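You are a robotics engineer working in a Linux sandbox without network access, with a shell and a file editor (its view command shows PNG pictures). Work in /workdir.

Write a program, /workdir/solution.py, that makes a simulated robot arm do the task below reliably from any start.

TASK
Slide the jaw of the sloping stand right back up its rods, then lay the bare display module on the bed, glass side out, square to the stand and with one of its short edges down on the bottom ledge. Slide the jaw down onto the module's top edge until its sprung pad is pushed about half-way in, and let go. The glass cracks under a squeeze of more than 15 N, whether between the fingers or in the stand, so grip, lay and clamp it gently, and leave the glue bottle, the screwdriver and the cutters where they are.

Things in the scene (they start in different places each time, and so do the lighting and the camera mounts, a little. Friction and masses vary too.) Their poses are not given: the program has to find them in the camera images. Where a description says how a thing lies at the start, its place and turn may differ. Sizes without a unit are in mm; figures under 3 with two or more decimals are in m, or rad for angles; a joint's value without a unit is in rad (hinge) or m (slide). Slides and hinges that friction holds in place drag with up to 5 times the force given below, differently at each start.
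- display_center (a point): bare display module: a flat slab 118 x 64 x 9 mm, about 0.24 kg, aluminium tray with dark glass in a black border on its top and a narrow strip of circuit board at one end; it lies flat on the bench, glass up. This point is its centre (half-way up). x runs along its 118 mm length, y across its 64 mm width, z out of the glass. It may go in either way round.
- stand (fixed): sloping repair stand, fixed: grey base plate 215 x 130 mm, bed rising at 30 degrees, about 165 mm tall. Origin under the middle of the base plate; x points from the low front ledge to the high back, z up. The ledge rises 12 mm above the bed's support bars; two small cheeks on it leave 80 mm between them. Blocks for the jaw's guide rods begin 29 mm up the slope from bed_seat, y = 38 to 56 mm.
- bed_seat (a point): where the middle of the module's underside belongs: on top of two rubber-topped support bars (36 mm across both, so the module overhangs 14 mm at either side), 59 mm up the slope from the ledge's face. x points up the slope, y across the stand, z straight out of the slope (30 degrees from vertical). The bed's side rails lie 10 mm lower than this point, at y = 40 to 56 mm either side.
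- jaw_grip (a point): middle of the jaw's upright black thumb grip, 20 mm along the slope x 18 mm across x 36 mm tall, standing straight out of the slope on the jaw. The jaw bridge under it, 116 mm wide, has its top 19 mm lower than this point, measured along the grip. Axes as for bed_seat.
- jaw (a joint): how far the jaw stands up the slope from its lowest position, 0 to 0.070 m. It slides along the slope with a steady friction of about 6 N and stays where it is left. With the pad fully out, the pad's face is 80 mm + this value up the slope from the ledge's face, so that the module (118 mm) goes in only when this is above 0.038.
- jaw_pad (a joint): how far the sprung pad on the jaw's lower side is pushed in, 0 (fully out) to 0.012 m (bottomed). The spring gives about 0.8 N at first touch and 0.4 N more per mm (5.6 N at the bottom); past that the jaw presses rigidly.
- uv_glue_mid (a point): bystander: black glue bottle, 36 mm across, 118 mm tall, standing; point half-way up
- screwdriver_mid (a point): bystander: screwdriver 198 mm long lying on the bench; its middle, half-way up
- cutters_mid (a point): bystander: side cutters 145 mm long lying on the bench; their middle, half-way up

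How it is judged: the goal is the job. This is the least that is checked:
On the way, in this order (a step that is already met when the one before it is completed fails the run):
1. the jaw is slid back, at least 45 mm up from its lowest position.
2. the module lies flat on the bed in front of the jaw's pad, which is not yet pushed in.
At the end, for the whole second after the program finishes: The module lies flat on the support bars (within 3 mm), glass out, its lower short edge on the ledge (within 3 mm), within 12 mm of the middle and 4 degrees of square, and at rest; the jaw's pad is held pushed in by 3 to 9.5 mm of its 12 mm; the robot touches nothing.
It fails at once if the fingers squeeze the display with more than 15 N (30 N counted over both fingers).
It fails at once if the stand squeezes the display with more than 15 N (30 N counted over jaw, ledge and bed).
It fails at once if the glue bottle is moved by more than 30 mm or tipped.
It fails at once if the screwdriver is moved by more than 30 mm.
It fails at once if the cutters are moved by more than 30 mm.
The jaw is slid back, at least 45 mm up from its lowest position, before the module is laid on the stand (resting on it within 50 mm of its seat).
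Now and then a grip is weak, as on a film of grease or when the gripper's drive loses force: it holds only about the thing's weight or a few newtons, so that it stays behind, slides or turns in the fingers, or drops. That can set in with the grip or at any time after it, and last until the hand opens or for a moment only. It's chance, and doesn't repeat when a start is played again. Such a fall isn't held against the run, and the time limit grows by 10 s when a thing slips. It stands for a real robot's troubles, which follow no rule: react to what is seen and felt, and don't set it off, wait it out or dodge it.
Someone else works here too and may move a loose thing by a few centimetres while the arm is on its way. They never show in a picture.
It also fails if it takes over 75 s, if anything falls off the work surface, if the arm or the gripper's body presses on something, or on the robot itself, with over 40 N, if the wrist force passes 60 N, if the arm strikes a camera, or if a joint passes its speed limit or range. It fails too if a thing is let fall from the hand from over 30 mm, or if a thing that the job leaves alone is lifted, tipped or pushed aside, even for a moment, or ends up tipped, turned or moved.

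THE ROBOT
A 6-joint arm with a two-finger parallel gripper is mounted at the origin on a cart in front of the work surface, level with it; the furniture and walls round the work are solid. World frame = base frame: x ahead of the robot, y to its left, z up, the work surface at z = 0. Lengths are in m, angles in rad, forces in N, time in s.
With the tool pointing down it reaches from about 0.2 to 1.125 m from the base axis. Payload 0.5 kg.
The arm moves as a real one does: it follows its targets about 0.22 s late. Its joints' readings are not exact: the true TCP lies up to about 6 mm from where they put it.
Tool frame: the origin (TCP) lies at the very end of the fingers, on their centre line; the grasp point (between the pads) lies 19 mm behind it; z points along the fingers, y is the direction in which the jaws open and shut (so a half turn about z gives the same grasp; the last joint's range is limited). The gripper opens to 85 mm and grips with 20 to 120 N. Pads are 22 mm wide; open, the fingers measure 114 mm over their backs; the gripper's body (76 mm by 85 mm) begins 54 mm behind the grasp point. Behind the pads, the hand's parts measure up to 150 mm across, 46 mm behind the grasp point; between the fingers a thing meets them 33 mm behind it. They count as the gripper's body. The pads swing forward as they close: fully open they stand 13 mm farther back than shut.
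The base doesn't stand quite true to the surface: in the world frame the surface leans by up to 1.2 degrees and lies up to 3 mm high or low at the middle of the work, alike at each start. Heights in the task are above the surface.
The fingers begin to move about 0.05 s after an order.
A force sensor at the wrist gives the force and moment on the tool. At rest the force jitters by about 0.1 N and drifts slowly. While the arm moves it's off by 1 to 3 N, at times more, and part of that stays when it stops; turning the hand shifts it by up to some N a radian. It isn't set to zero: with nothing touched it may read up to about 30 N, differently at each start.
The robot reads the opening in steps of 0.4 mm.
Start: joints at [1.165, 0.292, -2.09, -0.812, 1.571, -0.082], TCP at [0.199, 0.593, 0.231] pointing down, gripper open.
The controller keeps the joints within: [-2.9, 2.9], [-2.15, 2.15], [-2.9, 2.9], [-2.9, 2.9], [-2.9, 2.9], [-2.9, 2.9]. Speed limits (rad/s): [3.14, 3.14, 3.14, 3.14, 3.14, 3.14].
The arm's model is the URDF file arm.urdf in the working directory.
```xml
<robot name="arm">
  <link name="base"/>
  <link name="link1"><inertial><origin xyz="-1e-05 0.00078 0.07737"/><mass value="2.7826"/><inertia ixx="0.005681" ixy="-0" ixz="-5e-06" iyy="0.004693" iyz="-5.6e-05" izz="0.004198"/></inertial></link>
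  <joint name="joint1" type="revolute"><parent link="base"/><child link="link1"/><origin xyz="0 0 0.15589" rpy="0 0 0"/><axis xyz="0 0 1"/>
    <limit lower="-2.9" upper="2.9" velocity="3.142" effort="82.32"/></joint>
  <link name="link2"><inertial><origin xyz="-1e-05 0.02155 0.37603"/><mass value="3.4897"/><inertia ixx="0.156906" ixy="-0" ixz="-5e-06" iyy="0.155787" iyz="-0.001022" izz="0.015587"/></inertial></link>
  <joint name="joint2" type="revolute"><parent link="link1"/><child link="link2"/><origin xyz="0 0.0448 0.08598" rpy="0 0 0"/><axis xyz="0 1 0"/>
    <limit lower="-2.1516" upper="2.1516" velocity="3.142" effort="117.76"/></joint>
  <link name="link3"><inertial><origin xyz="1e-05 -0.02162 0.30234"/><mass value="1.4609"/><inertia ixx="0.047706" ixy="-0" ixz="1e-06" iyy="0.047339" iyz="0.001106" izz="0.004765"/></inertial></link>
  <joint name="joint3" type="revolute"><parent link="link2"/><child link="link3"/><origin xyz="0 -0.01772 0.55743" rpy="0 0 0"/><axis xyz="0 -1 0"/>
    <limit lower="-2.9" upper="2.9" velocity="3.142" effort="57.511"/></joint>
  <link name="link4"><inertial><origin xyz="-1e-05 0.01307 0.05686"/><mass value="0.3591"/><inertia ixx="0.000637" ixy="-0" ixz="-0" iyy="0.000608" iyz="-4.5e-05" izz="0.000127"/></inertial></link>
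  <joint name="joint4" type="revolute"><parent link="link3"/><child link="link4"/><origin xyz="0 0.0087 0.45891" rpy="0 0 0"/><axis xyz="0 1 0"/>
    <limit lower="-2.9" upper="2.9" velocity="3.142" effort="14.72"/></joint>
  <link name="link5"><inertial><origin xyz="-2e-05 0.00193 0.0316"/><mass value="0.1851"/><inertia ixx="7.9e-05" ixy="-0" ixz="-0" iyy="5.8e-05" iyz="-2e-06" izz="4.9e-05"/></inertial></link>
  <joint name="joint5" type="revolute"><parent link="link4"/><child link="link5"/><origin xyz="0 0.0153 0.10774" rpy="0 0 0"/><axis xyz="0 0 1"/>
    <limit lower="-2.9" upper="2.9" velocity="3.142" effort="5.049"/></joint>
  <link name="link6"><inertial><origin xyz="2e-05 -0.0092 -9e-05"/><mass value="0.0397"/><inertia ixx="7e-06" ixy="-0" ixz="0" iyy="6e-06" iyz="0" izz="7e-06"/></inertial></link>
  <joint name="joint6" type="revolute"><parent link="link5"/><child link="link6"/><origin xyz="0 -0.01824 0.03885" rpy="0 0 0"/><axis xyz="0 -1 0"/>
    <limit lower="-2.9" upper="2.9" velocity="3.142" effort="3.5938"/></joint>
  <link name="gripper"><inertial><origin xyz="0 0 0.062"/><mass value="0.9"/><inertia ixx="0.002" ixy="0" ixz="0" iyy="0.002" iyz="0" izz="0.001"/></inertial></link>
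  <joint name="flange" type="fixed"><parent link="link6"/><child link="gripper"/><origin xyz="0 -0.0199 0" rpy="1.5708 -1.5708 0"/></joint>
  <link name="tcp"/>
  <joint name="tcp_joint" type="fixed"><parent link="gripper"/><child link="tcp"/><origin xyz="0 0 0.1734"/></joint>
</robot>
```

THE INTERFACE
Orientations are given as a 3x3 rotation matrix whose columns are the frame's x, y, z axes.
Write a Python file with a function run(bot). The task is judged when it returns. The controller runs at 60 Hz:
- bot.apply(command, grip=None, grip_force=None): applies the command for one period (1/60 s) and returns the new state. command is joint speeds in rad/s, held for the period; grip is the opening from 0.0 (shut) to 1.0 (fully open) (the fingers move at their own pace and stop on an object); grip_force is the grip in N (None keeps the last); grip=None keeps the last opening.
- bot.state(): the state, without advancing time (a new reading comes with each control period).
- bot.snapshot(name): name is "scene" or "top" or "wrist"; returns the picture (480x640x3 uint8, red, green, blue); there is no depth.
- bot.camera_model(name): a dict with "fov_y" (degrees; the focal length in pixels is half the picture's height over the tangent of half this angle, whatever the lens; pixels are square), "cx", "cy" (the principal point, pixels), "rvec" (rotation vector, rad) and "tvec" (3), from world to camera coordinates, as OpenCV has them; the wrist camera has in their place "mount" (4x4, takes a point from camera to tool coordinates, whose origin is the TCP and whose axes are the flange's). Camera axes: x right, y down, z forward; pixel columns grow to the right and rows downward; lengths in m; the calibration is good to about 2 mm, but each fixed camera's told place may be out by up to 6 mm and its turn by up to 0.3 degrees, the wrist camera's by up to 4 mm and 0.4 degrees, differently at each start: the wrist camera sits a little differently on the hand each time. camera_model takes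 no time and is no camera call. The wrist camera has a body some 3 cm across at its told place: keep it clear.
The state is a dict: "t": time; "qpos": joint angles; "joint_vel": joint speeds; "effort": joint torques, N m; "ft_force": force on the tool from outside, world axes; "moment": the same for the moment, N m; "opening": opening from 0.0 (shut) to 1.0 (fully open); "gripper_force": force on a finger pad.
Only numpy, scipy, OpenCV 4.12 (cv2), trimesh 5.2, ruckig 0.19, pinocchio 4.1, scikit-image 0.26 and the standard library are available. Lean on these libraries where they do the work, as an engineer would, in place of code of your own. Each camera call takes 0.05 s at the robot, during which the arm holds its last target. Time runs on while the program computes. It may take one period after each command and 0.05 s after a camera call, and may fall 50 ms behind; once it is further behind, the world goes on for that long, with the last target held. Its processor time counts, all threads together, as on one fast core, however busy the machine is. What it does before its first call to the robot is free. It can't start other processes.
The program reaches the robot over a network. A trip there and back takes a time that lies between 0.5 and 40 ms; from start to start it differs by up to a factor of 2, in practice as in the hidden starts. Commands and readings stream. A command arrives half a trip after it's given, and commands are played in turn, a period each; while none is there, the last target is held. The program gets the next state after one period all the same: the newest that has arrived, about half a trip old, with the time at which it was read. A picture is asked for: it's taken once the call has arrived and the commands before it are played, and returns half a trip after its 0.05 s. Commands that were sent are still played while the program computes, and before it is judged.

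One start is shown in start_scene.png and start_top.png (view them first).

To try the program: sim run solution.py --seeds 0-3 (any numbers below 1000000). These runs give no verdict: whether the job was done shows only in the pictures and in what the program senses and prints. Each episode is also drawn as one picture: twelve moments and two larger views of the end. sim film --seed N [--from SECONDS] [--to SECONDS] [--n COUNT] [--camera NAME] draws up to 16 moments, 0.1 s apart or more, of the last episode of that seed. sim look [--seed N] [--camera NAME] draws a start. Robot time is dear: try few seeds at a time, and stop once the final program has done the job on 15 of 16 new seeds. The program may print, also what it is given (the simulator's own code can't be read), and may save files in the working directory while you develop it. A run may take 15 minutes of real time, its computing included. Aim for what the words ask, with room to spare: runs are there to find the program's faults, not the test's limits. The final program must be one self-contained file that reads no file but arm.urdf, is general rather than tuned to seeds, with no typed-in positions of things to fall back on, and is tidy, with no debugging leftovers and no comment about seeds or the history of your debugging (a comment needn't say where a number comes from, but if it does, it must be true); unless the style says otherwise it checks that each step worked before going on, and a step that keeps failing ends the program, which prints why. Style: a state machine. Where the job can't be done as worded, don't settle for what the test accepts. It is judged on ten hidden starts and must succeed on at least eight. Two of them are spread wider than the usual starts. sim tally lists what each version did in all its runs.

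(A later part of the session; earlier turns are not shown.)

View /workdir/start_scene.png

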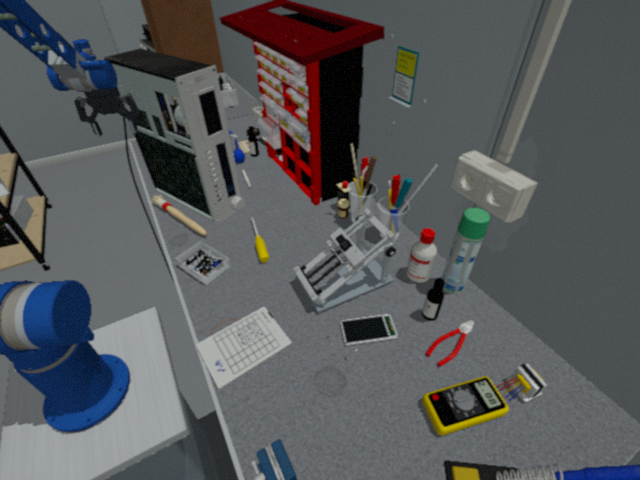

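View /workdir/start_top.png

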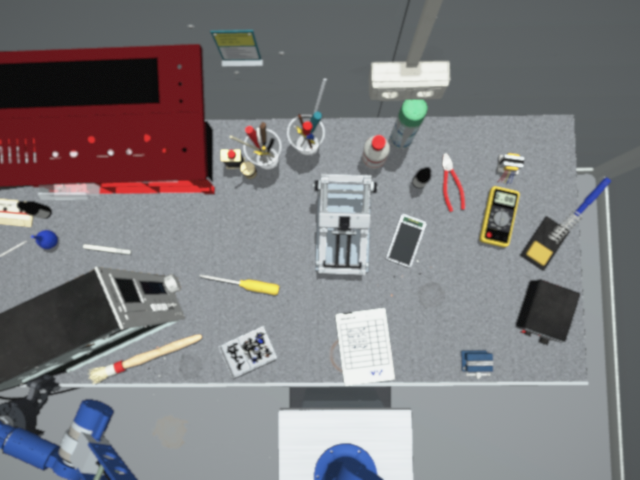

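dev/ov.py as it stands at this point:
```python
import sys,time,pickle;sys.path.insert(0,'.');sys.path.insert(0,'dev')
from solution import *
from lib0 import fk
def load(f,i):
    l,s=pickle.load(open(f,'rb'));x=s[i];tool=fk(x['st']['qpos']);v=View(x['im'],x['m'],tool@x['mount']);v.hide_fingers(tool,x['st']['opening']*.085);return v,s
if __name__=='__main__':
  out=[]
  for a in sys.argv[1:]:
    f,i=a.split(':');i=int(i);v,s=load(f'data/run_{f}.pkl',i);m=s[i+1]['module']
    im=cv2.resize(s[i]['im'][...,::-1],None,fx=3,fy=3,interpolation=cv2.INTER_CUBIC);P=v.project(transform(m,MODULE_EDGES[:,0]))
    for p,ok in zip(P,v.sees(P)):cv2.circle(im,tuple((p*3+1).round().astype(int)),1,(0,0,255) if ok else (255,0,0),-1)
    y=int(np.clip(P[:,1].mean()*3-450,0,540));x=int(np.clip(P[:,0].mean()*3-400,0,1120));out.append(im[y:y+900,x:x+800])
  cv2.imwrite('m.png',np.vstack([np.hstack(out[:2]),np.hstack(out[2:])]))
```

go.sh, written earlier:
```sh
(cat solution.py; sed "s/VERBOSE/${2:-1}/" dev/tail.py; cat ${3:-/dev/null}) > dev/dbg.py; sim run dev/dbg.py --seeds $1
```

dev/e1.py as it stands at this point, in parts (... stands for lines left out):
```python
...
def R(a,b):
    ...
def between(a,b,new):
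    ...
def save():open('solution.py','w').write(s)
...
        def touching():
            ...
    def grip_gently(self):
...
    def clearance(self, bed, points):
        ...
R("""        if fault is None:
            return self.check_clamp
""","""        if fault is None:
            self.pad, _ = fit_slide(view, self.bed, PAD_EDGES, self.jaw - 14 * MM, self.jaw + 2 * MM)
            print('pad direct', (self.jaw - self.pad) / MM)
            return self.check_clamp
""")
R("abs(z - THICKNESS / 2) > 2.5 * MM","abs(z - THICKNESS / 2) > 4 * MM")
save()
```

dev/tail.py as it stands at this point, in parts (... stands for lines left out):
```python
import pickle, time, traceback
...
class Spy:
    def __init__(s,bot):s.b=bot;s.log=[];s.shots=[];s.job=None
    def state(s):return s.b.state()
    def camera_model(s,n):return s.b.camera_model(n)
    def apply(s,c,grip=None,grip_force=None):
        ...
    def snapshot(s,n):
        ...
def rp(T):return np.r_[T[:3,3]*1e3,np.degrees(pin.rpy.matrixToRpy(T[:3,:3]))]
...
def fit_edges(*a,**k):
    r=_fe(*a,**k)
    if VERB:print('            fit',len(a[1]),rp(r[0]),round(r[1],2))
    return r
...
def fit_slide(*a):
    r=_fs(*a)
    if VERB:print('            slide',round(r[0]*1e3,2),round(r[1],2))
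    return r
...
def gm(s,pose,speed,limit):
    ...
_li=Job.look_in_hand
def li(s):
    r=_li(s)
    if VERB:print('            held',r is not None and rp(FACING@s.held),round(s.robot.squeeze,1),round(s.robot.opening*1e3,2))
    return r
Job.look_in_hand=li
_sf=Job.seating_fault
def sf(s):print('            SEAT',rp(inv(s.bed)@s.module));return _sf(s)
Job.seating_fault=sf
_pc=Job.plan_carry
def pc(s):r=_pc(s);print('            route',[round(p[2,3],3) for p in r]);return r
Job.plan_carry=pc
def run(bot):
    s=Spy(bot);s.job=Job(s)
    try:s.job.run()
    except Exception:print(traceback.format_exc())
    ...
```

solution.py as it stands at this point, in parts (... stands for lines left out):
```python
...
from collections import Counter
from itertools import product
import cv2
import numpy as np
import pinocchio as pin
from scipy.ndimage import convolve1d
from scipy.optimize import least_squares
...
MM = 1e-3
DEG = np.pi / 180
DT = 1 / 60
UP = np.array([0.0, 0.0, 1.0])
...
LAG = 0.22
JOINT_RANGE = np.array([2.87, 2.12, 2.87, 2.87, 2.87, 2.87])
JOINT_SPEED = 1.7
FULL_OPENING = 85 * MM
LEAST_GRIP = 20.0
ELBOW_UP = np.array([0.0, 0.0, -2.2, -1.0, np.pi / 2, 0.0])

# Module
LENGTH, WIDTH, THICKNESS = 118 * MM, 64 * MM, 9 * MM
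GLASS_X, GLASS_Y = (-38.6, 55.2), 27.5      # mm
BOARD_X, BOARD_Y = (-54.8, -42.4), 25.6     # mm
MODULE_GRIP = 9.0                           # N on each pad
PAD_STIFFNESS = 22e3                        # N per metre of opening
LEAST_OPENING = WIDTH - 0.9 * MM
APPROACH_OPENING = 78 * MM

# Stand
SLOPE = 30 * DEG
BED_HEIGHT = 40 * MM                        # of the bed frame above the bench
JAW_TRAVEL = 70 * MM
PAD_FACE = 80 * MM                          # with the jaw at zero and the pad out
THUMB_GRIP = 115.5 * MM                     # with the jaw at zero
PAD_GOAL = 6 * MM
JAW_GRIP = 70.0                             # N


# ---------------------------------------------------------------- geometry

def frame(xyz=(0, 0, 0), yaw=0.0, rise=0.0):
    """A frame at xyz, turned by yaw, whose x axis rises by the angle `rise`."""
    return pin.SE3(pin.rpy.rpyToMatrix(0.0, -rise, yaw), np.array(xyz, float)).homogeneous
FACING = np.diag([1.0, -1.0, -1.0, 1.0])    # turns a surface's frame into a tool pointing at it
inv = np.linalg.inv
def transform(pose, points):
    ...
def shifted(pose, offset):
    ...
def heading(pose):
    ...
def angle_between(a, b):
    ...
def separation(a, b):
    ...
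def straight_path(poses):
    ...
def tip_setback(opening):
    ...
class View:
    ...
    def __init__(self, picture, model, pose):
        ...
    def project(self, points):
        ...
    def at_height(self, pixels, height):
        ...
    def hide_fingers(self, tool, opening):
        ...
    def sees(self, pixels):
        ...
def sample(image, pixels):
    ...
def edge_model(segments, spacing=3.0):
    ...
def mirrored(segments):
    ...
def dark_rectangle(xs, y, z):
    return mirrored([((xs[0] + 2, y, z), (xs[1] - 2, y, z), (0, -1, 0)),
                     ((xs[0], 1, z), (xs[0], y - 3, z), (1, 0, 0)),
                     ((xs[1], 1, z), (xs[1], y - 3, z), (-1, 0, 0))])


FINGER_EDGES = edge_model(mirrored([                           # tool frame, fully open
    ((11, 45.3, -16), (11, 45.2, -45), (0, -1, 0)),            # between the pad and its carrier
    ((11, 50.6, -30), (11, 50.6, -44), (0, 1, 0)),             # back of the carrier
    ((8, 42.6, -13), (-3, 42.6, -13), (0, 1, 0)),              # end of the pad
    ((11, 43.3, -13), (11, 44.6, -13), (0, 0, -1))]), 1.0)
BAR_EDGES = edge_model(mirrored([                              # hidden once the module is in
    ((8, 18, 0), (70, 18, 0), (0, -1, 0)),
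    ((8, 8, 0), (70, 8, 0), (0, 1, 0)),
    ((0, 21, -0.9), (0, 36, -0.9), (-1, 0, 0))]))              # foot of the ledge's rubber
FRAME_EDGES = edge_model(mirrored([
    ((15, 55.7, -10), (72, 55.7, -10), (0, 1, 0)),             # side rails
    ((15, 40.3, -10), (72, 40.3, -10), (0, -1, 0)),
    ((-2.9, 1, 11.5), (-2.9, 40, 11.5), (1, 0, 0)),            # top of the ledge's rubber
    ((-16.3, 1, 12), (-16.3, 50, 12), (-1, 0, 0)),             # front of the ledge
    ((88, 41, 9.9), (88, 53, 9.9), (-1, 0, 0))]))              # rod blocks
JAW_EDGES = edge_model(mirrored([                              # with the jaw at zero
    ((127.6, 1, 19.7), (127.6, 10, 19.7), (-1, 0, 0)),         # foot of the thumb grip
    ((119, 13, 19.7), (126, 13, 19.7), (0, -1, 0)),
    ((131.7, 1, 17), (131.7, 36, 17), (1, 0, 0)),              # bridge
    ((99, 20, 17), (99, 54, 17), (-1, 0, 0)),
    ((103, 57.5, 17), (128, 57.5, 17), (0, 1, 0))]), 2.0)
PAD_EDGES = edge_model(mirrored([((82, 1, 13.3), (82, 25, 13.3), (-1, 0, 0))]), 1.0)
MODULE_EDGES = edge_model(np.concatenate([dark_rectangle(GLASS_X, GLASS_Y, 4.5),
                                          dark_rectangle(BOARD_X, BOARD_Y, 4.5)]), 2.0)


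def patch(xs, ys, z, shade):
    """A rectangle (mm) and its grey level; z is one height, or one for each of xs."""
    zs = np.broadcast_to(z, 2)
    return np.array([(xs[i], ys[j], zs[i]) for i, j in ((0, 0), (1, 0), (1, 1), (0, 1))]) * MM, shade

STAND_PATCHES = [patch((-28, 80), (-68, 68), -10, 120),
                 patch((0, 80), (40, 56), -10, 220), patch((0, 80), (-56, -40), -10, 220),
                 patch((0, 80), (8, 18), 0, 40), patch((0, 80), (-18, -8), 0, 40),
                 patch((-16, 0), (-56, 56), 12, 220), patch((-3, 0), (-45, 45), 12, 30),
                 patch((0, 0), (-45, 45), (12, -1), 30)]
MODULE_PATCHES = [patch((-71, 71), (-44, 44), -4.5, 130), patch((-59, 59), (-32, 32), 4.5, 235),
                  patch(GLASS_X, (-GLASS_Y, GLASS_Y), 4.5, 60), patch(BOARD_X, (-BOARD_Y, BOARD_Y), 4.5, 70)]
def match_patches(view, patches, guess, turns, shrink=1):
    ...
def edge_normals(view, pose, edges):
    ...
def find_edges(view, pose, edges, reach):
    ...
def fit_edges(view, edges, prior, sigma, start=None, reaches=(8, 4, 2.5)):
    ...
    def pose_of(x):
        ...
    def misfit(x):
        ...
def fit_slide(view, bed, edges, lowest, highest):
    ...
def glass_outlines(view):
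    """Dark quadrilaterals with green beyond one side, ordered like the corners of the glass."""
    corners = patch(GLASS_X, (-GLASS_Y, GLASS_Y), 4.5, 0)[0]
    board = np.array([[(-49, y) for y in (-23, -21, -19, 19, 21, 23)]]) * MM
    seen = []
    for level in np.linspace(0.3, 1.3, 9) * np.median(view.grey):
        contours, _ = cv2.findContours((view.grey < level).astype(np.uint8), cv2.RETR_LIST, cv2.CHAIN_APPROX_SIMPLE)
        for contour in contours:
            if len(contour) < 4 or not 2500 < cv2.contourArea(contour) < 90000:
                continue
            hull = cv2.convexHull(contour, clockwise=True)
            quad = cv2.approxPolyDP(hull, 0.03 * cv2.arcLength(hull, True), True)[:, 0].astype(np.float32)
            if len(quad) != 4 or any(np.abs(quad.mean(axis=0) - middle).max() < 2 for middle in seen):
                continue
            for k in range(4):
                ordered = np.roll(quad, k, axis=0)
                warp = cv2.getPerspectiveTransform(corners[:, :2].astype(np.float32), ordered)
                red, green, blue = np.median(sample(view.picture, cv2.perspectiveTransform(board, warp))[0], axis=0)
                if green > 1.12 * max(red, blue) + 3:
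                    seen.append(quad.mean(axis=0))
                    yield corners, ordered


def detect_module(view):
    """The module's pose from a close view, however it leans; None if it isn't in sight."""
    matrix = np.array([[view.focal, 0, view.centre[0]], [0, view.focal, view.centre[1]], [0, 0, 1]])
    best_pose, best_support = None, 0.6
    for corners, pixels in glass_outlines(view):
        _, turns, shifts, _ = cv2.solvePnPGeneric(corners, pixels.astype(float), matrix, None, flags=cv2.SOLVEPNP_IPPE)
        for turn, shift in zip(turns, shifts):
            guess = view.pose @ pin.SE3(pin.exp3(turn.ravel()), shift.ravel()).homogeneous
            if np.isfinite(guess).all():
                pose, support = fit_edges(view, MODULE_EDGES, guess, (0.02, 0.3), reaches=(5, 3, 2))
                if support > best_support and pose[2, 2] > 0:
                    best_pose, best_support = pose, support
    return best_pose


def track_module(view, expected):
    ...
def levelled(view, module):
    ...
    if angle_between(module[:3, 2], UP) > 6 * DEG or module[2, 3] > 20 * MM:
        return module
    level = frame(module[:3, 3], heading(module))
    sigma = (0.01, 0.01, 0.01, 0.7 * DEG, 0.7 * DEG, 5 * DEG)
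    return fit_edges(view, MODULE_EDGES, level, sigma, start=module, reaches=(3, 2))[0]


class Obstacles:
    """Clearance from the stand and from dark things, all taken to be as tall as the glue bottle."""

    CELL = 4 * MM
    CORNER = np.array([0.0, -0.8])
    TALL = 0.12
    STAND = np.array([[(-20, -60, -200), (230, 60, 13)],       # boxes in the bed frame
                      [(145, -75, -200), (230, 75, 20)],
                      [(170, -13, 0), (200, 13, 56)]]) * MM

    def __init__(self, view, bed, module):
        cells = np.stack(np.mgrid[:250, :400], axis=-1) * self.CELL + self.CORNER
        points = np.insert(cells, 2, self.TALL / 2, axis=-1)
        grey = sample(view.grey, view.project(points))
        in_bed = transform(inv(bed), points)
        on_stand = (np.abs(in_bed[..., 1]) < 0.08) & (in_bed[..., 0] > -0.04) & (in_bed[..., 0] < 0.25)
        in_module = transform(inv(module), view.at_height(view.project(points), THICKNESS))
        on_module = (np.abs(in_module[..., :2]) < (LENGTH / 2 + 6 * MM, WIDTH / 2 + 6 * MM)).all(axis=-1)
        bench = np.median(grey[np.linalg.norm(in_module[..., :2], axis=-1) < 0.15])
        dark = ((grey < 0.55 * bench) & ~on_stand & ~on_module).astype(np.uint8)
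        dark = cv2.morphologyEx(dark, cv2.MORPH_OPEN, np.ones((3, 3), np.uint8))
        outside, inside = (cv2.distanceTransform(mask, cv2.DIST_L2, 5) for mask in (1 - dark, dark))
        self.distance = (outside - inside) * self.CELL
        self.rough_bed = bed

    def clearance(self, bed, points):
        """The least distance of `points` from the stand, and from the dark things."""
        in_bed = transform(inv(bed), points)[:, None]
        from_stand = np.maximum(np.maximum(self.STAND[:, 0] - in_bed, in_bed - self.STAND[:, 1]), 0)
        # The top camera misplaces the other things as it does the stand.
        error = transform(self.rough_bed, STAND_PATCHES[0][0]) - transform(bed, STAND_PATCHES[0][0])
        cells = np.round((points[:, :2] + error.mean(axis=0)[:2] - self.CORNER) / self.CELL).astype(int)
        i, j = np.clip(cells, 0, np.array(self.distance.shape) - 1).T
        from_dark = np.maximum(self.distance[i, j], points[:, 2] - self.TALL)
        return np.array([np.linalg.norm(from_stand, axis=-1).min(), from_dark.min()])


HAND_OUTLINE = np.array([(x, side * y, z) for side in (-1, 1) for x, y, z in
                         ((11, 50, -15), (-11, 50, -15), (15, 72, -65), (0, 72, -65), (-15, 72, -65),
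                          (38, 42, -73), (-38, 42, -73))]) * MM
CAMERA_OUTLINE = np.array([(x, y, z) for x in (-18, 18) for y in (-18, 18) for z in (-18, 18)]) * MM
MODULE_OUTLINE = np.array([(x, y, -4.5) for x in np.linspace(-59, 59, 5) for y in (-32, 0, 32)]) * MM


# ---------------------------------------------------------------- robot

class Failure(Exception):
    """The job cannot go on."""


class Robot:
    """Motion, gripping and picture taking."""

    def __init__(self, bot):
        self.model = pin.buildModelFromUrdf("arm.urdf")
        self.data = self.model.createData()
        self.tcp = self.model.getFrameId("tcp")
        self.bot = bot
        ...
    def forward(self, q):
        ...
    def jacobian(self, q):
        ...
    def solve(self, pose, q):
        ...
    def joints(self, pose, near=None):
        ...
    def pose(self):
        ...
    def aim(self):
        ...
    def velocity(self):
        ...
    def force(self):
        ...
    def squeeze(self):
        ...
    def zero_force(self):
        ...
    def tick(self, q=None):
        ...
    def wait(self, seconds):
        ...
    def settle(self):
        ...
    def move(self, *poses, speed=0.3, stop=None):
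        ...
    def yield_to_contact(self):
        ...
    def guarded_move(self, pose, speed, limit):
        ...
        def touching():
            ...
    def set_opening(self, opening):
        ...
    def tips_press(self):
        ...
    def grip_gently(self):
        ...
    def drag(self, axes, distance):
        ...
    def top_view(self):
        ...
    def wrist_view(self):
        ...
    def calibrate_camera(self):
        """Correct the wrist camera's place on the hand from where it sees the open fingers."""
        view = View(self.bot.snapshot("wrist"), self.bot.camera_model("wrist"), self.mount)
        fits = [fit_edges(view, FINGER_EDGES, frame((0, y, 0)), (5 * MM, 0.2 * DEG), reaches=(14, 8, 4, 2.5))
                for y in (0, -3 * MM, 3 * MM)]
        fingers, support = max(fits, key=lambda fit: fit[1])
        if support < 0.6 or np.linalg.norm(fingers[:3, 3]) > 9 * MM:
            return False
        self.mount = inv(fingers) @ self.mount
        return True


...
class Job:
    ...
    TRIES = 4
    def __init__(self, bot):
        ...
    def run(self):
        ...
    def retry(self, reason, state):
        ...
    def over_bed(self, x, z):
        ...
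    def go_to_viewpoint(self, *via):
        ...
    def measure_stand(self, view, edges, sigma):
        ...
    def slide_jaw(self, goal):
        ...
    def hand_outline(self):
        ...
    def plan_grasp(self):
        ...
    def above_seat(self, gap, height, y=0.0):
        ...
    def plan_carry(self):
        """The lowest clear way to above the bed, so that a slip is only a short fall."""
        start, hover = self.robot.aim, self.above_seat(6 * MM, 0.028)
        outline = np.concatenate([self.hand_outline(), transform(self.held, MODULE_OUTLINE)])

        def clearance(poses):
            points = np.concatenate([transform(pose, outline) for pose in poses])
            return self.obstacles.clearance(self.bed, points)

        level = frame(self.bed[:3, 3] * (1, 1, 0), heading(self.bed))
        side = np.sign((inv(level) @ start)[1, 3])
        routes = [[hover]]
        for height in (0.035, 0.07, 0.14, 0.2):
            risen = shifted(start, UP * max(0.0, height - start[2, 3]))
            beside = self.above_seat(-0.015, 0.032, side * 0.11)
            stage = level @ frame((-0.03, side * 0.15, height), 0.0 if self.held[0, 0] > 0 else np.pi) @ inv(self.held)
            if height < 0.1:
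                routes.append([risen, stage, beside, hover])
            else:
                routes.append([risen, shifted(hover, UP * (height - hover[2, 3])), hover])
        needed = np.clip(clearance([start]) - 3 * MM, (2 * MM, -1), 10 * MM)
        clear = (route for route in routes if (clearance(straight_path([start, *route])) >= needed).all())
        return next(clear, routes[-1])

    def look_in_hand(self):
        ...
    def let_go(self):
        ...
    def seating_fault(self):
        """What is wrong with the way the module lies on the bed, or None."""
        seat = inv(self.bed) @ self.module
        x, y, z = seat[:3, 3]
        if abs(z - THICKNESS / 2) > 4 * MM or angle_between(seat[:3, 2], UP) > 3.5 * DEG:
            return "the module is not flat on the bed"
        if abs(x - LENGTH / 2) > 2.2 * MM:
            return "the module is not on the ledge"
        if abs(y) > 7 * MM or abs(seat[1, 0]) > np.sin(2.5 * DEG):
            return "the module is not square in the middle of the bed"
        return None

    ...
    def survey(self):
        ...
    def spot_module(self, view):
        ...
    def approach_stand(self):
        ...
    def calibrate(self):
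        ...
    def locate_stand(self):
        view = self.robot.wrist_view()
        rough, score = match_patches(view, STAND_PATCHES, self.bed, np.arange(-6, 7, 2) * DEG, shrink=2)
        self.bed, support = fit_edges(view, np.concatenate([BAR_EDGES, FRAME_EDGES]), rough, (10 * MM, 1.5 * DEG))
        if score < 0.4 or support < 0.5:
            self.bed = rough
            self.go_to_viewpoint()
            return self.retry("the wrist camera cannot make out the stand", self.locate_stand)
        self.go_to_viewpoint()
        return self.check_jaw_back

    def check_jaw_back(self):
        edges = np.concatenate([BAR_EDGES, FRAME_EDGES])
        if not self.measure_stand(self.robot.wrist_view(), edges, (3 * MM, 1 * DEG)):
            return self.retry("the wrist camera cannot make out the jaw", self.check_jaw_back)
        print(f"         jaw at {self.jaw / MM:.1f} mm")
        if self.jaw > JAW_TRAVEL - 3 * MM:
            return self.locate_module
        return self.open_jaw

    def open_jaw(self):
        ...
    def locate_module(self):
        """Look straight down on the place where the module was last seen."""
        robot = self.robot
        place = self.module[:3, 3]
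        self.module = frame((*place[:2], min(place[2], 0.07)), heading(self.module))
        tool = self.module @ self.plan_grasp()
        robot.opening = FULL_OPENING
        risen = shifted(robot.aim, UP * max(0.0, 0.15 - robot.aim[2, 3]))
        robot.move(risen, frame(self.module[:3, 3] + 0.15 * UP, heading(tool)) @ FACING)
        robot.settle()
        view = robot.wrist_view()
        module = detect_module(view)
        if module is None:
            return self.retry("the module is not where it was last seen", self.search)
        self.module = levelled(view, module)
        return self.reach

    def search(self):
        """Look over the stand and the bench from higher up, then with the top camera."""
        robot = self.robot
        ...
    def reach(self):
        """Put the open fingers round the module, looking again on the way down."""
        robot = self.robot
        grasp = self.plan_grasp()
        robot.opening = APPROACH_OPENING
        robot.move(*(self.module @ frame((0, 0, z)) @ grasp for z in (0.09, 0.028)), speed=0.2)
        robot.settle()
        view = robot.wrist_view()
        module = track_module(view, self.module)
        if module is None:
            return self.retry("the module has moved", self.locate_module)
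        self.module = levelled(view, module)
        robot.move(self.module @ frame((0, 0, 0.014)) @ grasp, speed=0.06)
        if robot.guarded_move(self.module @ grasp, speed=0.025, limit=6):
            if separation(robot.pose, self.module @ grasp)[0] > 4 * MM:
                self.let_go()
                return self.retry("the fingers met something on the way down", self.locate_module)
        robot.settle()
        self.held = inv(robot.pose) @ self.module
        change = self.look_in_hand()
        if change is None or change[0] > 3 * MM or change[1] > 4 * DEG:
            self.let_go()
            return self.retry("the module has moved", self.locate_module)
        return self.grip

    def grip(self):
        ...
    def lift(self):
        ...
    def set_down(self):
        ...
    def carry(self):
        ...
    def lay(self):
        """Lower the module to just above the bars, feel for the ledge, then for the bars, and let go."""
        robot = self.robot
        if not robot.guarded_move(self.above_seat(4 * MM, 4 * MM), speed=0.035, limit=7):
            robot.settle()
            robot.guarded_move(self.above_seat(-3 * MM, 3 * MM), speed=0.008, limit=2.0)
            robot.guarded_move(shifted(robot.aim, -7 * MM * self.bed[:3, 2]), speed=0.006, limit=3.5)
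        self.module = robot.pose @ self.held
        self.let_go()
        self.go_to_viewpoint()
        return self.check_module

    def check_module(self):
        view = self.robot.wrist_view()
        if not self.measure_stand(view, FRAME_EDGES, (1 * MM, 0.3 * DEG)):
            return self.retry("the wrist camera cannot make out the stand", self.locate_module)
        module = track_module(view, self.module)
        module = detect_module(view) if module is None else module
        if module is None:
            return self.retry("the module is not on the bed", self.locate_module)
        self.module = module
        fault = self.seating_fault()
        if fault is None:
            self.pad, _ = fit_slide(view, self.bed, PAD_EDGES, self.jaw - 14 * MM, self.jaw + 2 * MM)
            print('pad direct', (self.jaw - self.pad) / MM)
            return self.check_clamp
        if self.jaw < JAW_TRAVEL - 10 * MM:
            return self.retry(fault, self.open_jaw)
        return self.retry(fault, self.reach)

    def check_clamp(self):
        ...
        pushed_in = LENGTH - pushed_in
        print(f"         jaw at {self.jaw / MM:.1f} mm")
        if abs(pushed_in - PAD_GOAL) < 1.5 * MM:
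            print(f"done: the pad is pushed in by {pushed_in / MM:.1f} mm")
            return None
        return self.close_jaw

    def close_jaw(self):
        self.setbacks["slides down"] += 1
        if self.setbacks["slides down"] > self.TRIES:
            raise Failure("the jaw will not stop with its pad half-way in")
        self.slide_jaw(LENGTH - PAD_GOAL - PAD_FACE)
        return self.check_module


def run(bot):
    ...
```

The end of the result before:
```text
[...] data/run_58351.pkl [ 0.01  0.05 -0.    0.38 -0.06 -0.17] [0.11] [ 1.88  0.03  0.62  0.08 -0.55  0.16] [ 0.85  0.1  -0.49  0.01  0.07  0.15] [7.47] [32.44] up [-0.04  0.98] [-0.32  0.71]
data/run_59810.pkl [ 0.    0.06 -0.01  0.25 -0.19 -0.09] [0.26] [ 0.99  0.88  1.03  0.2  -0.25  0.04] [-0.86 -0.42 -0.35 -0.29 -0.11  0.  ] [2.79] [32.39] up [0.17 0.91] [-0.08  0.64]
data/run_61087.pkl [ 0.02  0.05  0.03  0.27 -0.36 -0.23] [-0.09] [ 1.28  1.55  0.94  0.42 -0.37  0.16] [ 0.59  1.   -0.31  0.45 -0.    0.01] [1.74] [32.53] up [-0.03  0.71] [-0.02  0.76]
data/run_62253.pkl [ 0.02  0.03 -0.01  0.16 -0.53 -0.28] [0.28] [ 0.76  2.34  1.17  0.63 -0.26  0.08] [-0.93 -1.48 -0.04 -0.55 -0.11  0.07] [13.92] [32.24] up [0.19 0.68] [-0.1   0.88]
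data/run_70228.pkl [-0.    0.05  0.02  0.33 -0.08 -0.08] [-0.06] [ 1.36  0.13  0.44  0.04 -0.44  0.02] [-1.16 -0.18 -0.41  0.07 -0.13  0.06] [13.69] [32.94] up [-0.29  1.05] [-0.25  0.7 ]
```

```bash
cd /workdir; cat > dev/ff.py <<'E'
from ov import *
import glob
np.set_printoptions(precision=2,suppress=True,linewidth=200)
def rp(T):return np.r_[T[:3,3]*1e3,np.degrees(pin.rpy.matrixToRpy(T[:3,:3]))]
for f in sorted(glob.glob('data/run_*.pkl')):
    s=load(f,1)[1];x=s[1];v=View(x['im'],x['m'],x['m']['mount'])
    for sg in(.2,.01,5):
        r=fit_edges(v,FINGER_EDGES,frame(),(5*MM,sg*DEG),reaches=(14,8,4,2.5));print(rp(r[0]),round(r[1],2),end=' | ')
    print(x['m']['mount'][:3,3]*1e3)
E
python dev/ff.py
```

```text
[-2.08 -2.4  -0.98  0.4  -0.01 -0.04] 1.0 | [-2.06 -2.18 -1.02  0.   -0.   -0.  ] 0.88 | [-2.17 -2.42 -0.99  0.43 -0.17 -0.05] 1.0 | [  85.88  -11.64 -142.02]
[-0.19  0.38 -2.02  0.6  -0.01 -0.02] 1.0 | [-0.2   0.7  -1.69  0.   -0.   -0.  ] 0.83 | [-0.27  0.35 -2.07  0.66 -0.16 -0.01] 1.0 | [  85.88  -11.64 -142.02]
[ 2.1   1.26  1.45  0.3  -0.   -0.01] 0.97 | [ 2.1   1.42  1.67  0.   -0.   -0.  ] 0.95 | [2.19 1.22 1.39 0.47 0.1  0.18] 0.99 | [  85.88  -11.65 -142.02]
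[ 0.13  0.32  2.71  0.54 -0.01 -0.11] 1.0 | [ 0.15  0.66  2.91  0.   -0.   -0.  ] 0.78 | [ 0.04  0.3   2.73  0.54 -0.12 -0.18] 1.0 | [  85.88  -11.64 -142.02]
[-3.67  0.88 -0.04  0.11 -0.   -0.  ] 0.99 | [-3.67  0.95  0.09  0.   -0.   -0.  ] 0.98 | [-3.61  0.83 -0.13  0.31  0.02  0.23] 1.0 | [  85.88  -11.65 -142.02]
```

```bash
cd /workdir; cat dev/ed.py - > dev/e2.py <<'E'
R("(-38.6, 55.2), 27.5 ","(-38.5, 55.2), 27.5 ");R("(-54.8, -42.4), 25.6","(-54.3, -41.7), 25.5")
R("APPROACH_OPENING = 78","APPROACH_OPENING = 75")
between("BAR_EDGES =","MODULE_EDGES =","""BAR_EDGES = edge_model(mirrored([                              # hidden once the module is in
    ((8, 17.7, 0), (70, 17.7, 0), (0, -1, 0)),
    ((8, 8, 0), (70, 8, 0), (0, 1, 0)),
    ((0, 21, -2.5), (0, 36, -2.5), (-1, 0, 0))]))              # foot of the ledge's rubber
FRAME_EDGES = edge_model(mirrored([
    ((15, 55.2, -10), (72, 55.2, -10), (0, 1, 0)),             # side rails
    ((15, 39.8, -10), (72, 39.8, -10), (0, -1, 0)),
    ((-1.8, 1, 11.3), (-1.8, 40, 11.3), (1, 0, 0)),            # top of the ledge's rubber
    ((-15.3, 1, 11.8), (-15.3, 50, 11.8), (-1, 0, 0)),         # front of the ledge
    ((88.2, 41, 8.9), (88.2, 53, 8.9), (-1, 0, 0))]))          # rod blocks
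EMPTY_STAND_EDGES = np.concatenate([BAR_EDGES, FRAME_EDGES])
JAW_EDGES = edge_model(mirrored([                              # with the jaw at zero
    ((127.5, 1, 19.8), (127.5, 10, 19.8), (-1, 0, 0)),         # foot of the thumb grip
    ((119, 12.8, 19.8), (126, 12.8, 19.8), (0, -1, 0)),
    ((131.2, 1, 16.4), (131.2, 36, 16.4), (1, 0, 0)),          # bridge
    ((98.9, 20, 16.4), (98.9, 54, 16.4), (-1, 0, 0)),
    ((103, 57, 16.4), (128, 57, 16.4), (0, 1, 0))]), 2.0)
PAD_EDGES = edge_model(mirrored([                              # with the jaw at zero and the pad out
    ((82.3, 1, 13.3), (82.3, 25, 13.3), (-1, 0, 0))]), 1.0)
""")
R("THUMB_GRIP = 115.5","THUMB_GRIP = 115.0")
between("        contours, _ = cv2.findContours","            for k in range(4)","""        dark = cv2.morphologyEx((view.grey < level).astype(np.uint8), cv2.MORPH_OPEN, np.ones((7, 7), np.uint8))
        for contour in cv2.findContours(dark, cv2.RETR_LIST, cv2.CHAIN_APPROX_SIMPLE)[0]:
            area = cv2.contourArea(contour)
            if not 2000 < area < 90000:
                continue
            quad = cv2.approxPolyN(contour.astype(np.float32), 4).reshape(-1, 2)
            if len(quad) != 4 or area < 0.8 * cv2.contourArea(quad):
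                continue
            if cv2.contourArea(quad, oriented=True) > 0:
                quad = quad[::-1]
""")
R("    seen = []\n","")
R("                    seen.append(quad.mean(axis=0))\n","")
R("reaches=(5, 3, 2))\n                if support > best_support and pose[2, 2] > 0:\n                    best_pose, best_support = pose, support\n","reaches=(9, 5, 3, 2))\n                if support > best_support and pose[2, 2] > 0:\n                    best_pose, best_support = pose, support\n        if best_support > 0.9:\n            break\n")
R("best_pose, best_support = None, 0.6","best_pose, best_support = None, 0.7")
R("""        self.mount = inv(fingers) @ self.mount
""","""        pads = np.array([0, 0, -15 * MM])       # the fit fixes their place well, but not their turn
        self.mount = shifted(self.mount, pads - transform(fingers, pads))
""")
between("class Obstacles","HAND_OUTLINE =",'''class Obstacles:
    """Clearance from the stand and from the loose things that the top camera sees.

    Dark things are taken to be as tall as the glue bottle, coloured ones as a tool's handle.
    """

    CELL = 4 * MM
    CORNER = np.array([0.0, -0.8])
    DARK_HEIGHT, COLOURED_HEIGHT = 0.12, 0.018
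    STAND = np.array([[(-20, -62, -200), (230, 62, -10)],      # boxes in the bed frame: rails and below
                      [(-20, -56, -10), (10, 56, 12)],         # ledge
                      [(0, -18, -10), (108, 18, 0)],           # support bars
                      [(88, 38, -10), (230, 58, 10)],          # rods
                      [(88, -58, -10), (230, -38, 10)],
                      [(148, -75, -200), (230, 75, 20)],       # jaw, slid back, and knobs
                      [(170, -13, 0), (200, 13, 56)]]) * MM    # thumb grip

    def __init__(self, view, bed, module):
        self.rough_bed = bed
        self.maps = []
        cells = np.stack(np.mgrid[:250, :400], axis=-1) * self.CELL + self.CORNER
        for height in (self.DARK_HEIGHT, self.COLOURED_HEIGHT):
            points = np.insert(cells, 2, height / 2, axis=-1)
            pixels = view.project(points)
            in_bed = transform(inv(bed), points)
            on_stand = (np.abs(in_bed[..., 1]) < 0.08) & (in_bed[..., 0] > -0.04) & (in_bed[..., 0] < 0.25)
            in_module = transform(inv(module), view.at_height(pixels, THICKNESS))[..., :2]
            on_module = (np.abs(in_module) < (LENGTH / 2 + 6 * MM, WIDTH / 2 + 6 * MM)).all(axis=-1)
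            colour = sample(view.picture, pixels)
            grey = colour.mean(axis=-1)
            if height == self.DARK_HEIGHT:
                mask = (grey < 0.55 * np.median(grey[np.linalg.norm(in_module, axis=-1) < 0.15])).astype(np.uint8)
                mask = cv2.morphologyEx(mask, cv2.MORPH_OPEN, np.ones((3, 3), np.uint8))
            else:
                mask = np.ptp(colour, axis=-1) > 0.6 * grey + 10
            mask = (mask & ~on_stand & ~on_module).astype(np.uint8)
            outside, inside = (cv2.distanceTransform(part, cv2.DIST_L2, 5) for part in (1 - mask, mask))
            self.maps.append((height, (outside - inside) * self.CELL))

    def clearance(self, bed, points):
        """The least distance of `points` from the stand, the dark things and the coloured things."""
        in_bed = transform(inv(bed), points)[:, None]
        from_stand = np.maximum(np.maximum(self.STAND[:, 0] - in_bed, in_bed - self.STAND[:, 1]), 0)
        # The top camera misplaces the other things as it does the stand.
        error = transform(self.rough_bed, STAND_PATCHES[0][0]) - transform(bed, STAND_PATCHES[0][0])
        cells = np.round((points[:, :2] + error.mean(axis=0)[:2] - self.CORNER) / self.CELL).astype(int)
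        i, j = np.clip(cells, 0, np.array(self.maps[0][1].shape) - 1).T
        from_things = [np.maximum(distance[i, j], points[:, 2] - height).min() for height, distance in self.maps]
        return np.array([np.linalg.norm(from_stand, axis=-1).min(), *from_things])


''')
R("((11, 50, -15), (-11, 50, -15), (15, 72, -65), (0, 72, -65), (-15, 72, -65),\n                          (38, 42, -73)","((11, 45, -8), (0, 50, -20), (-11, 45, -8), (15, 72, -65), (0, 72, -65),\n                          (-15, 72, -65), (38, 42, -73)")
R("(2 * MM, -1), 10 * MM)","(2 * MM, -1, -1), 10 * MM)")
R("np.concatenate([BAR_EDGES, FRAME_EDGES]), rough","EMPTY_STAND_EDGES, rough")
R("        edges = np.concatenate([BAR_EDGES, FRAME_EDGES])\n","        edges = EMPTY_STAND_EDGES if self.held is None else FRAME_EDGES\n")
R("self.above_seat(-3 * MM, 3 * MM)","self.above_seat(-3 * MM, 1 * MM)")
R("abs(z - THICKNESS / 2) > 4 * MM","abs(z - THICKNESS / 2) > 2.5 * MM")
R("""        self.module = levelled(view, module)
        return self.reach
""","""        self.module = levelled(view, module)
        if self.seating_fault() is None:
            self.go_to_viewpoint()
            return self.check_module
        return self.reach
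""")
between("""        if fault is None:
            self.pad""","    def close_jaw","""        if fault is not None:
            return self.retry(fault, self.reach if self.jaw > JAW_TRAVEL - 10 * MM else self.open_jaw)
        print(f"         module seated, jaw at {self.jaw / MM:.1f} mm")
        return self.check_pad if abs(self.jaw - JAW_CLAMPED) < 1.6 * MM else self.close_jaw

""")
R("        self.slide_jaw(LENGTH - PAD_GOAL - PAD_FACE)\n        return self.check_module\n",'''        self.slide_jaw(JAW_CLAMPED)
        return self.check_module

    def check_pad(self):
        """See that the pad has really been pushed in towards the jaw."""
        touching = LENGTH - PAD_FACE
        pad, support = fit_slide(self.robot.wrist_view(), self.bed, PAD_EDGES, touching - 4 * MM, touching + 6 * MM)
        pushed_in = pad - self.jaw
        if support < 0.5 or abs(pushed_in - PAD_GOAL) > 2.5 * MM:
            return self.retry("the pad is not seen to be half-way in", self.check_module)
        print(f"done: the pad is pushed in by {pushed_in / MM:.1f} mm")
        return None
''')
R("PAD_GOAL = 6 * MM\n","PAD_GOAL = 6 * MM\nJAW_CLAMPED = LENGTH - PAD_GOAL - PAD_FACE\n")
save()
E
python dev/e2.py; cat > dev/dt.py <<'E'
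from ov import *
import glob
np.set_printoptions(precision=2,suppress=True,linewidth=200)
def rp(T):return np.r_[T[:3,3]*1e3,np.degrees(pin.rpy.matrixToRpy(T[:3,:3]))]
for f in sorted(glob.glob('data/run_*.pkl')):
    n=len(load(f,1)[1])
    for i in (5,6,7,n-1):
        v,s=load(f,i);t=time.time();m=detect_module(v);t=time.time()-t;r=fit_edges(v,MODULE_EDGES,s[min(i+1,n-1)]['module'],(.005,.05),reaches=(9,5,3,2))
        print(i,m is not None and rp(m),round(t,2),round(r[1],2))
    print('pad',fit_slide(v,s[-1]['bed'],PAD_EDGES,.034,.044))
E
python dev/dt.py
```

```text
5 [ 579.42 -134.      3.35   -1.04    0.8    44.02] 0.07 1.0
6 [ 580.25 -132.8     3.03   -0.87    0.61   43.98] 0.06 1.0
7 False 0.01 1.0
12 [570.75  32.05  76.29  -1.14 -29.52  14.43] 0.05 1.0
pad (np.float64(0.037900000000000114), np.float64(1.0))
5 [ 450.73 -142.35    3.26    1.     -0.27 -129.66] 0.06 0.97
6 [ 450.66 -141.14    2.69    0.65   -0.56 -129.64] 0.05 0.95
7 [ 450.95 -141.11    2.76    0.69   -0.79 -129.67] 0.09 0.92
17 [ 524.59   18.87   76.      1.23   29.65 -177.4 ] 0.05 1.0
pad (np.float64(0.037600000000000106), np.float64(1.0))
5 [ 344.96 -239.05    2.64   -0.81   -0.15  -44.48] 0.06 1.0
6 [ 346.51 -238.53    2.23   -0.95   -0.26  -44.35] 0.04 1.0
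7 [ 347.19 -238.64    2.44   -0.98   -0.36  -44.36] 0.05 1.0
12 [519.98  43.87  75.64  -1.09 -29.92  -7.1 ] 0.05 1.0
pad (np.float64(0.03770000000000011), np.float64(1.0))
5 [ 555.31 -185.08    3.48    0.67    0.54  108.29] 0.05 1.0
6 [ 557.32 -184.74    3.43    0.7     0.73  108.33] 0.05 1.0
7 [ 557.99 -184.76    3.51    0.83    0.75  108.31] 0.06 1.0
12 [565.22  42.31  76.12   1.35  30.01 166.65] 0.05 1.0
pad (np.float64(0.03780000000000011), np.float64(1.0))
5 [ 509.19 -226.34    3.15    0.51   -0.8  -136.2 ] 0.06 1.0
6 [ 510.06 -225.08    3.73    0.63   -0.59 -136.25] 0.05 1.0
7 [ 510.32 -225.05    3.69    0.87   -0.63 -136.21] 0.12 1.0
12 [529.82 147.65  74.61   1.32  30.15 166.84] 0.04 1.0
pad (np.float64(0.037600000000000106), np.float64(1.0))
```

```bash
cd /workdir; mkdir -p data/old; mv data/run_* data/old; sed -i "s/def sf(s):print('            SEAT',rp(inv(s.bed)@s.module));return _sf(s)/def sf(s):\n    if abs((inv(s.bed)@s.module)[1,3])<.08:print('            SEAT',rp(inv(s.bed)@s.module))\n    return _sf(s)/; s/\[round(p\[2,3\],3) for p in r\]/[int(p[2,3]*1e3) for p in r]/" dev/tail.py;  sed -i "s/    if VERB:print('            fit'/    if VERB>1 or r[1]<.8 and r[1]>.6:print('            fit'/; s/    if VERB:print('            slide'/    if VERB>1 or r[1]<.8:print('            slide'/" dev/tail.py; bash dev/go.sh 21,110,161,170,6,7
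```

```text
seed 21: ran (22.86 s, 0.45 s of it while the program computed)
  peaks (forces smoothed over 0.04 s; joint_speed as a share of its limit): {'wrist_N': 31.35, 'joint_speed': 0.54}
  printed:
      0.0 s  survey
      0.0 s  approach_stand
      3.1 s  calibrate
      3.1 s  locate_stand
      4.7 s  check_jaw_back
                slide 14.6 0.71
                slide 14.6 0.71
             jaw at 14.6 mm
      4.8 s  open_jaw
                guard False to goal [-0.16  0.17 -0.25 -0.02 -0.04  0.01] F [-1.06  0.5   0.04] seat 
     13.2 s  check_jaw_back
             jaw at 68.9 mm
     13.3 s  locate_module
     15.7 s  reach
                guard False to goal [ 0.29 -1.5   0.57  0.15  0.02  0.01] F [-0.   -0.43 -0.03] seat 
                held [  9.78  -1.63   5.71   0.24 -12.25 179.96] 0.0 75.0
     18.9 s  grip
             gripping with 8.6 N
     20.4 s  lift
                fit 204 [ 608.33 -165.17    3.46    0.52   -1.02 -108.33] 0.72
                held [  9.8   -2.52   4.66   0.35 -12.56 179.94] 8.6 63.22
                fit 204 [ 607.93 -165.26   24.54    0.46   -1.22 -108.31] 0.7
                held [  9.73  -2.48   4.17   0.32 -12.69 179.96] 8.7 63.22
     21.6 s  carry
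                route [35, 28, 87, 92]
    Traceback (most recent call last):
      File "/workdir/dev/dbg.py", line 1041, in run
        try:s.job.run()
            ~~~~~~~~~^^
      File "/workdir/dev/dbg.py", line 649, in run
        state = state()
      File "/workdir/dev/dbg.py", line 934, in carry
        if not robot.move(*route, speed=0.2, stop=lambda: robot.squeeze < 0.3):
               ~~~~~~~~~~^^^^^^^^^^^^^^^^^^^^^^^^^^^^^^^^^^^^^^^^^^^^^^^^^^^^^
      File "/workdir/dev/dbg.py", line 510, in move
        knots.append(self.joints(pose, knots[-1]))
                     ~~~~~~~~~~~^^^^^^^^^^^^^^^^^
      File "/workdir/dev/dbg.py", line 455, in joints
        raise Failure(f"the arm cannot reach {pose[:3, 3].round(3)}")
    program.Failure: the arm cannot reach [ 0.34 -0.03  0.03]
    
    data/run_31048.pkl
    minq3 -2.700910473758103 max gentle 8.731124550104141
seed 110: ran (39.08 s, 0.53 s of it while the program computed)
  peaks (forces smoothed over 0.04 s; joint_speed as a share of its limit): {'wrist_N': 21.11, 'joint_speed': 0.51}
  printed:
      0.0 s  survey
      0.0 s  approach_stand
      3.3 s  calibrate
      3.3 s  locate_stand
      4.9 s  check_jaw_back
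                slide 5.7 0.66
                slide 5.6 0.67
             jaw at 5.6 mm
      5.0 s  open_jaw
                guard False to goal [-0.33 -0.21 -0.3  -0.   -0.05  0.02] F [-0.77 -0.56 -1.45] seat 
     13.2 s  check_jaw_back
             jaw at 69.5 mm
     13.2 s  locate_module
     15.0 s  reach
                guard False to goal [-0.02  0.28  0.1  -0.03 -0.03  0.03] F [-0.14  0.22  0.03] seat 
                held [17.91  0.49  3.65 -0.05 11.77  0.06] 0.0 75.0
     18.5 s  grip
             gripping with 8.0 N
     19.8 s  lift
                held [17.94  0.27  3.57 -0.15 11.9   0.06] 8.0 63.27
                held [17.89  0.27  3.36 -0.15 12.33  0.05] 8.1 63.27
     20.9 s  carry
                route [35, 27, 83, 89]
                held [17.93  0.29  3.53 -0.21 12.19  0.07] 8.2 63.27
     23.6 s  lay
                guard False to goal [-0.25 -0.01 -0.09 -0.01 -0.04  0.01] F [ 0.18  0.13 -0.21] seat [62.74  0.01  8.52 -0.01  0.04 -0.01]
                guard True to goal [ 3.78 -0.12  0.26  0.01  0.36  0.01] F [ 4.58  0.11 -0.14] seat [59.71  0.11  6.15  0.01 -0.36 -0.01]
                guard True to goal [ 1.23 -0.02 -6.07 -0.    0.08 -0.  ] F [ 4.11  0.26 -2.04] seat [59.61  0.11  5.33  0.01 -0.33 -0.01]
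     29.8 s  check_module
                SEAT [58.07 -0.05  4.09 -0.06  1.38  0.  ]
             module seated, jaw at 69.3 mm
     29.9 s  close_jaw
                guard False to goal [-0.33 -0.14 -0.16 -0.01 -0.05  0.02] F [-1.37  0.73  0.19] seat [201.9    0.42  29.67  -0.22  12.24   0.04]
     37.6 s  check_module
                SEAT [58.04 -0.11  4.44  0.21  1.07  0.02]
             module seated, jaw at 32.6 mm
     37.6 s  check_pad
    done: the pad is pushed in by 5.1 mm
    data/run_30030.pkl
    minq3 -2.598442477039121 max gentle 8.361137509346008
seed 161: ran (16.41 s, 0.42 s of it while the program computed)
  peaks (forces smoothed over 0.04 s; joint_speed as a share of its limit): {'wrist_N': 17.54, 'joint_speed': 0.54}; upsets: ['display was moved 34 mm at 4.1 s']
  printed:
      0.0 s  survey
      0.0 s  approach_stand
      3.1 s  calibrate
      3.1 s  locate_stand
      4.8 s  check_jaw_back
             jaw at 19.9 mm
      4.8 s  open_jaw
                guard False to goal [-0.14  0.03 -0.29 -0.01 -0.04 -0.  ] F [-1.06 -0.1  -0.53] seat 
     12.9 s  check_jaw_back
             jaw at 69.5 mm
     13.0 s  locate_module
     15.1 s  reach
    Traceback (most recent call last):
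      File "/workdir/dev/dbg.py", line 1041, in run
        try:s.job.run()
            ~~~~~~~~~^^
      File "/workdir/dev/dbg.py", line 649, in run
        state = state()
      File "/workdir/dev/dbg.py", line 883, in reach
        robot.move(*(self.module @ frame((0, 0, z)) @ grasp for z in (0.09, 0.028)), speed=0.2)
        ~~~~~~~~~~^^^^^^^^^^^^^^^^^^^^^^^^^^^^^^^^^^^^^^^^^^^^^^^^^^^^^^^^^^^^^^^^^^^^^^^^^^^^^
      File "/workdir/dev/dbg.py", line 510, in move
        knots.append(self.joints(pose, knots[-1]))
                     ~~~~~~~~~~~^^^^^^^^^^^^^^^^^
      File "/workdir/dev/dbg.py", line 455, in joints
        raise Failure(f"the arm cannot reach {pose[:3, 3].round(3)}")
    program.Failure: the arm cannot reach [ 0.57 -0.14  0.13]
    
    data/run_46102.pkl
    minq3 -2.582066454973515 max gentle 0.0
seed 170: ran (39.5 s, 0.36 s of it while the program computed)
  peaks (forces smoothed over 0.04 s; joint_speed as a share of its limit): {'wrist_N': 30.77, 'joint_speed': 0.48}
  printed:
      0.0 s  survey
      0.0 s  approach_stand
      3.0 s  calibrate
      3.0 s  locate_stand
      4.4 s  check_jaw_back
             jaw at 4.6 mm
      4.5 s  open_jaw
                guard False to goal [-0.25 -0.03 -0.28  0.   -0.04 -0.  ] F [-0.42 -0.71 -0.16] seat 
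     13.3 s  check_jaw_back
             jaw at 68.9 mm
     13.4 s  locate_module
     15.8 s  reach
                guard False to goal [ 0.79 -0.13  0.08  0.04  0.01 -0.07] F [0.71 0.38 0.26] seat 
                held [-7.9  -0.49  9.2  -0.18 -0.39  0.04] 0.0 75.0
     19.2 s  grip
             gripping with 8.3 N
     20.6 s  lift
                held [-7.68  0.21  9.11  0.01 -0.37  0.06] 8.3 63.3
                held [-7.71  0.19  8.97 -0.2  -0.52  0.06] 8.5 63.3
     21.8 s  carry
                route [98]
                held [-7.76  0.22  9.32 -0.19 -0.11  0.02] 8.5 63.3
     24.9 s  lay
                guard False to goal [-0.1  -0.01 -0.16  0.   -0.03  0.  ] F [ 0.   -0.33  0.23] seat [62.91  0.01  8.67  0.    0.03 -0.  ]
                guard True to goal [ 4.42 -0.22 -0.6  -0.05  0.33 -0.03] F [ 4.59  0.18 -0.9 ] seat [60.37  0.22  6.05 -0.05 -0.33  0.03]
                guard True to goal [-0.02 -0.01 -6.15  0.    0.07 -0.01] F [ 4.9  -0.42 -1.6 ] seat [60.34  0.21  5.28 -0.03 -0.29  0.02]
     30.5 s  check_module
                fit 162 [448.35  95.07  42.24  -0.61 -29.64  14.76] 0.8
                SEAT [58.82  0.52  4.68 -0.07  0.57  0.03]
             module seated, jaw at 68.8 mm
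     30.5 s  close_jaw
                guard False to goal [-0.19 -0.05 -0.27  0.   -0.04 -0.  ] F [-0.77 -0.69  0.59] seat [175.85   0.27  35.6   -0.18  -0.07   0.02]
     38.0 s  check_module
                fit 162 [448.31  95.11  42.2   -0.62 -29.68  14.76] 0.78
                SEAT [58.87  0.56  5.1  -0.19  0.27  0.03]
             module seated, jaw at 32.5 mm
     38.1 s  check_pad
    done: the pad is pushed in by 5.5 mm
    data/run_42886.pkl
    minq3 -2.6586755203612906 max gentle 8.690044283866882
seed 6: ran (39.07 s, 0.61 s of it while the program computed)
  peaks (forces smoothed over 0.04 s; joint_speed as a share of its limit): {'wrist_N': 21.56, 'joint_speed': 0.54}
  printed:
      0.0 s  survey
      0.0 s  approach_stand
      3.2 s  calibrate
      3.2 s  locate_stand
      4.8 s  check_jaw_back
             jaw at 22.3 mm
      4.9 s  open_jaw
                guard False to goal [-0.17  0.17 -0.32 -0.03 -0.03  0.01] F [-1.93 -0.12  0.57] seat 
     12.9 s  check_jaw_back
             jaw at 69.9 mm
     13.0 s  locate_module
                fit 204 [ 392.69 -229.17  -11.12   10.47   55.46   60.75] 0.64
     15.2 s  reach
                guard False to goal [ 0.1  -0.12 -0.03  0.02 -0.01  0.  ] F [-0.04  0.61 -0.34] seat 
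                held [ 0.09 -0.46  9.21 -0.11  0.04 -0.02] 0.0 75.0
     18.8 s  grip
             gripping with 8.4 N
     20.1 s  lift
                held [ 0.04  0.34  9.15 -0.03  0.03  0.08] 8.4 63.29
                held [ 0.05  0.34  9.12  0.01 -0.02  0.09] 8.5 63.29
     21.2 s  carry
                route [35, 25, 89, 94]
                held [-0.01  0.32  9.11  0.05  0.08  0.08] 8.6 63.29
     24.0 s  lay
                guard False to goal [-0.29 -0.6  -0.18 -0.01 -0.02 -0.08] F [ 0.14 -0.08 -0.34] seat [62.71  0.6   8.68 -0.01  0.02  0.08]
                guard True to goal [ 4.73  0.16 -0.38  0.04  0.4   0.04] F [ 5.14 -0.52 -0.54] seat [60.67 -0.17  5.88  0.04 -0.4  -0.04]
                guard True to goal [-0.03 -0.01 -6.27  0.    0.08  0.01] F [ 4.68  0.16 -1.15] seat [60.59 -0.15  5.22  0.03 -0.37 -0.04]
     29.6 s  check_module
                SEAT [58.73 -0.46  4.19 -0.06  0.12 -0.01]
             module seated, jaw at 69.7 mm
     29.7 s  close_jaw
                guard False to goal [-0.2   0.02 -0.23 -0.01 -0.04  0.  ] F [-0.33 -0.24  0.71] seat [184.49   0.3   35.34   0.05   0.12   0.08]
     37.6 s  check_module
                SEAT [58.85 -0.39  4.74 -0.03 -0.28  0.01]
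             module seated, jaw at 32.4 mm
     37.6 s  check_pad
    done: the pad is pushed in by 5.7 mm
    data/run_30156.pkl
    minq3 -2.7241097433699557 max gentle 8.746346086263657
seed 7: ran (38.44 s, 0.28 s of it while the program computed)
  peaks (forces smoothed over 0.04 s; joint_speed as a share of its limit): {'wrist_N': 21.5, 'joint_speed': 0.48}
  printed:
      0.0 s  survey
      0.0 s  approach_stand
      3.0 s  calibrate
      3.0 s  locate_stand
      4.5 s  check_jaw_back
                slide 20.8 0.74
                slide 20.8 0.73
             jaw at 20.8 mm
      4.6 s  open_jaw
                guard False to goal [-0.24  0.21 -0.24 -0.01 -0.05  0.02] F [-1.09 -0.37 -0.46] seat 
     12.7 s  check_jaw_back
             jaw at 69.5 mm
     12.8 s  locate_module
     14.7 s  reach
                guard False to goal [-0.1  -0.14 -0.11 -0.   -0.01  0.  ] F [-0.18 -0.39  0.05] seat 
                held [ 10.49   0.03   9.05   0.15  -0.   179.99] 0.0 75.0
     18.3 s  grip
             gripping with 8.3 N
     19.6 s  lift
                held [  10.5     0.26    9.05    0.1     0.03 -179.98] 8.3 63.3
                held [  10.52    0.27    8.99    0.06   -0.06 -179.99] 8.4 63.3
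     20.8 s  carry
                route [35, 25, 84, 89]
                held [  10.39    0.25    8.91   -0.04   -0.3  -179.98] 8.4 63.3
     23.3 s  lay
                guard False to goal [-0.2  -0.85 -0.2   0.05 -0.02 -0.06] F [-0.02  0.34 -0.12] seat [  62.8     0.85    8.7    -0.05   -0.02 -179.94]
                guard True to goal [ 4.84 -0.04 -0.69  0.01  0.38  0.02] F [ 4.55 -0.44 -0.6 ] seat [ 60.77   0.03   6.28  -0.01   0.38 179.98]
                guard True to goal [-0.02 -0.01 -6.22  0.    0.06  0.01] F [ 3.88  0.07 -1.26] seat [ 60.7    0.05   5.54  -0.01   0.33 179.98]
     29.1 s  check_module
                SEAT [  59.12   -0.63    4.92    0.11   -0.47 -180.  ]
             module seated, jaw at 69.5 mm
     29.2 s  close_jaw
                guard False to goal [-0.13  0.01 -0.31 -0.   -0.03  0.  ] F [-1.03  0.23  0.14] seat [ 194.76    0.24   35.21   -0.04   -0.33 -179.98]
     37.0 s  check_module
                SEAT [  59.33   -0.53    5.54   -0.01   -0.16 -179.97]
             module seated, jaw at 32.5 mm
     37.0 s  check_pad
    done: the pad is pushed in by 5.9 mm
    data/run_36365.pkl
    minq3 -2.60164877262824 max gentle 8.629509508609772
seed 6 drawn, picture: /workdir/pics/film_15_6.png
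seed 7 drawn, picture: /workdir/pics/film_15_7.png
seed 21 drawn, picture: /workdir/pics/film_15_21.png
seed 110 drawn, picture: /workdir/pics/film_15_110.png
seed 161 drawn, picture: /workdir/pics/film_15_161.png
seed 170 drawn, picture: /workdir/pics/film_15_170.png
6 run
```

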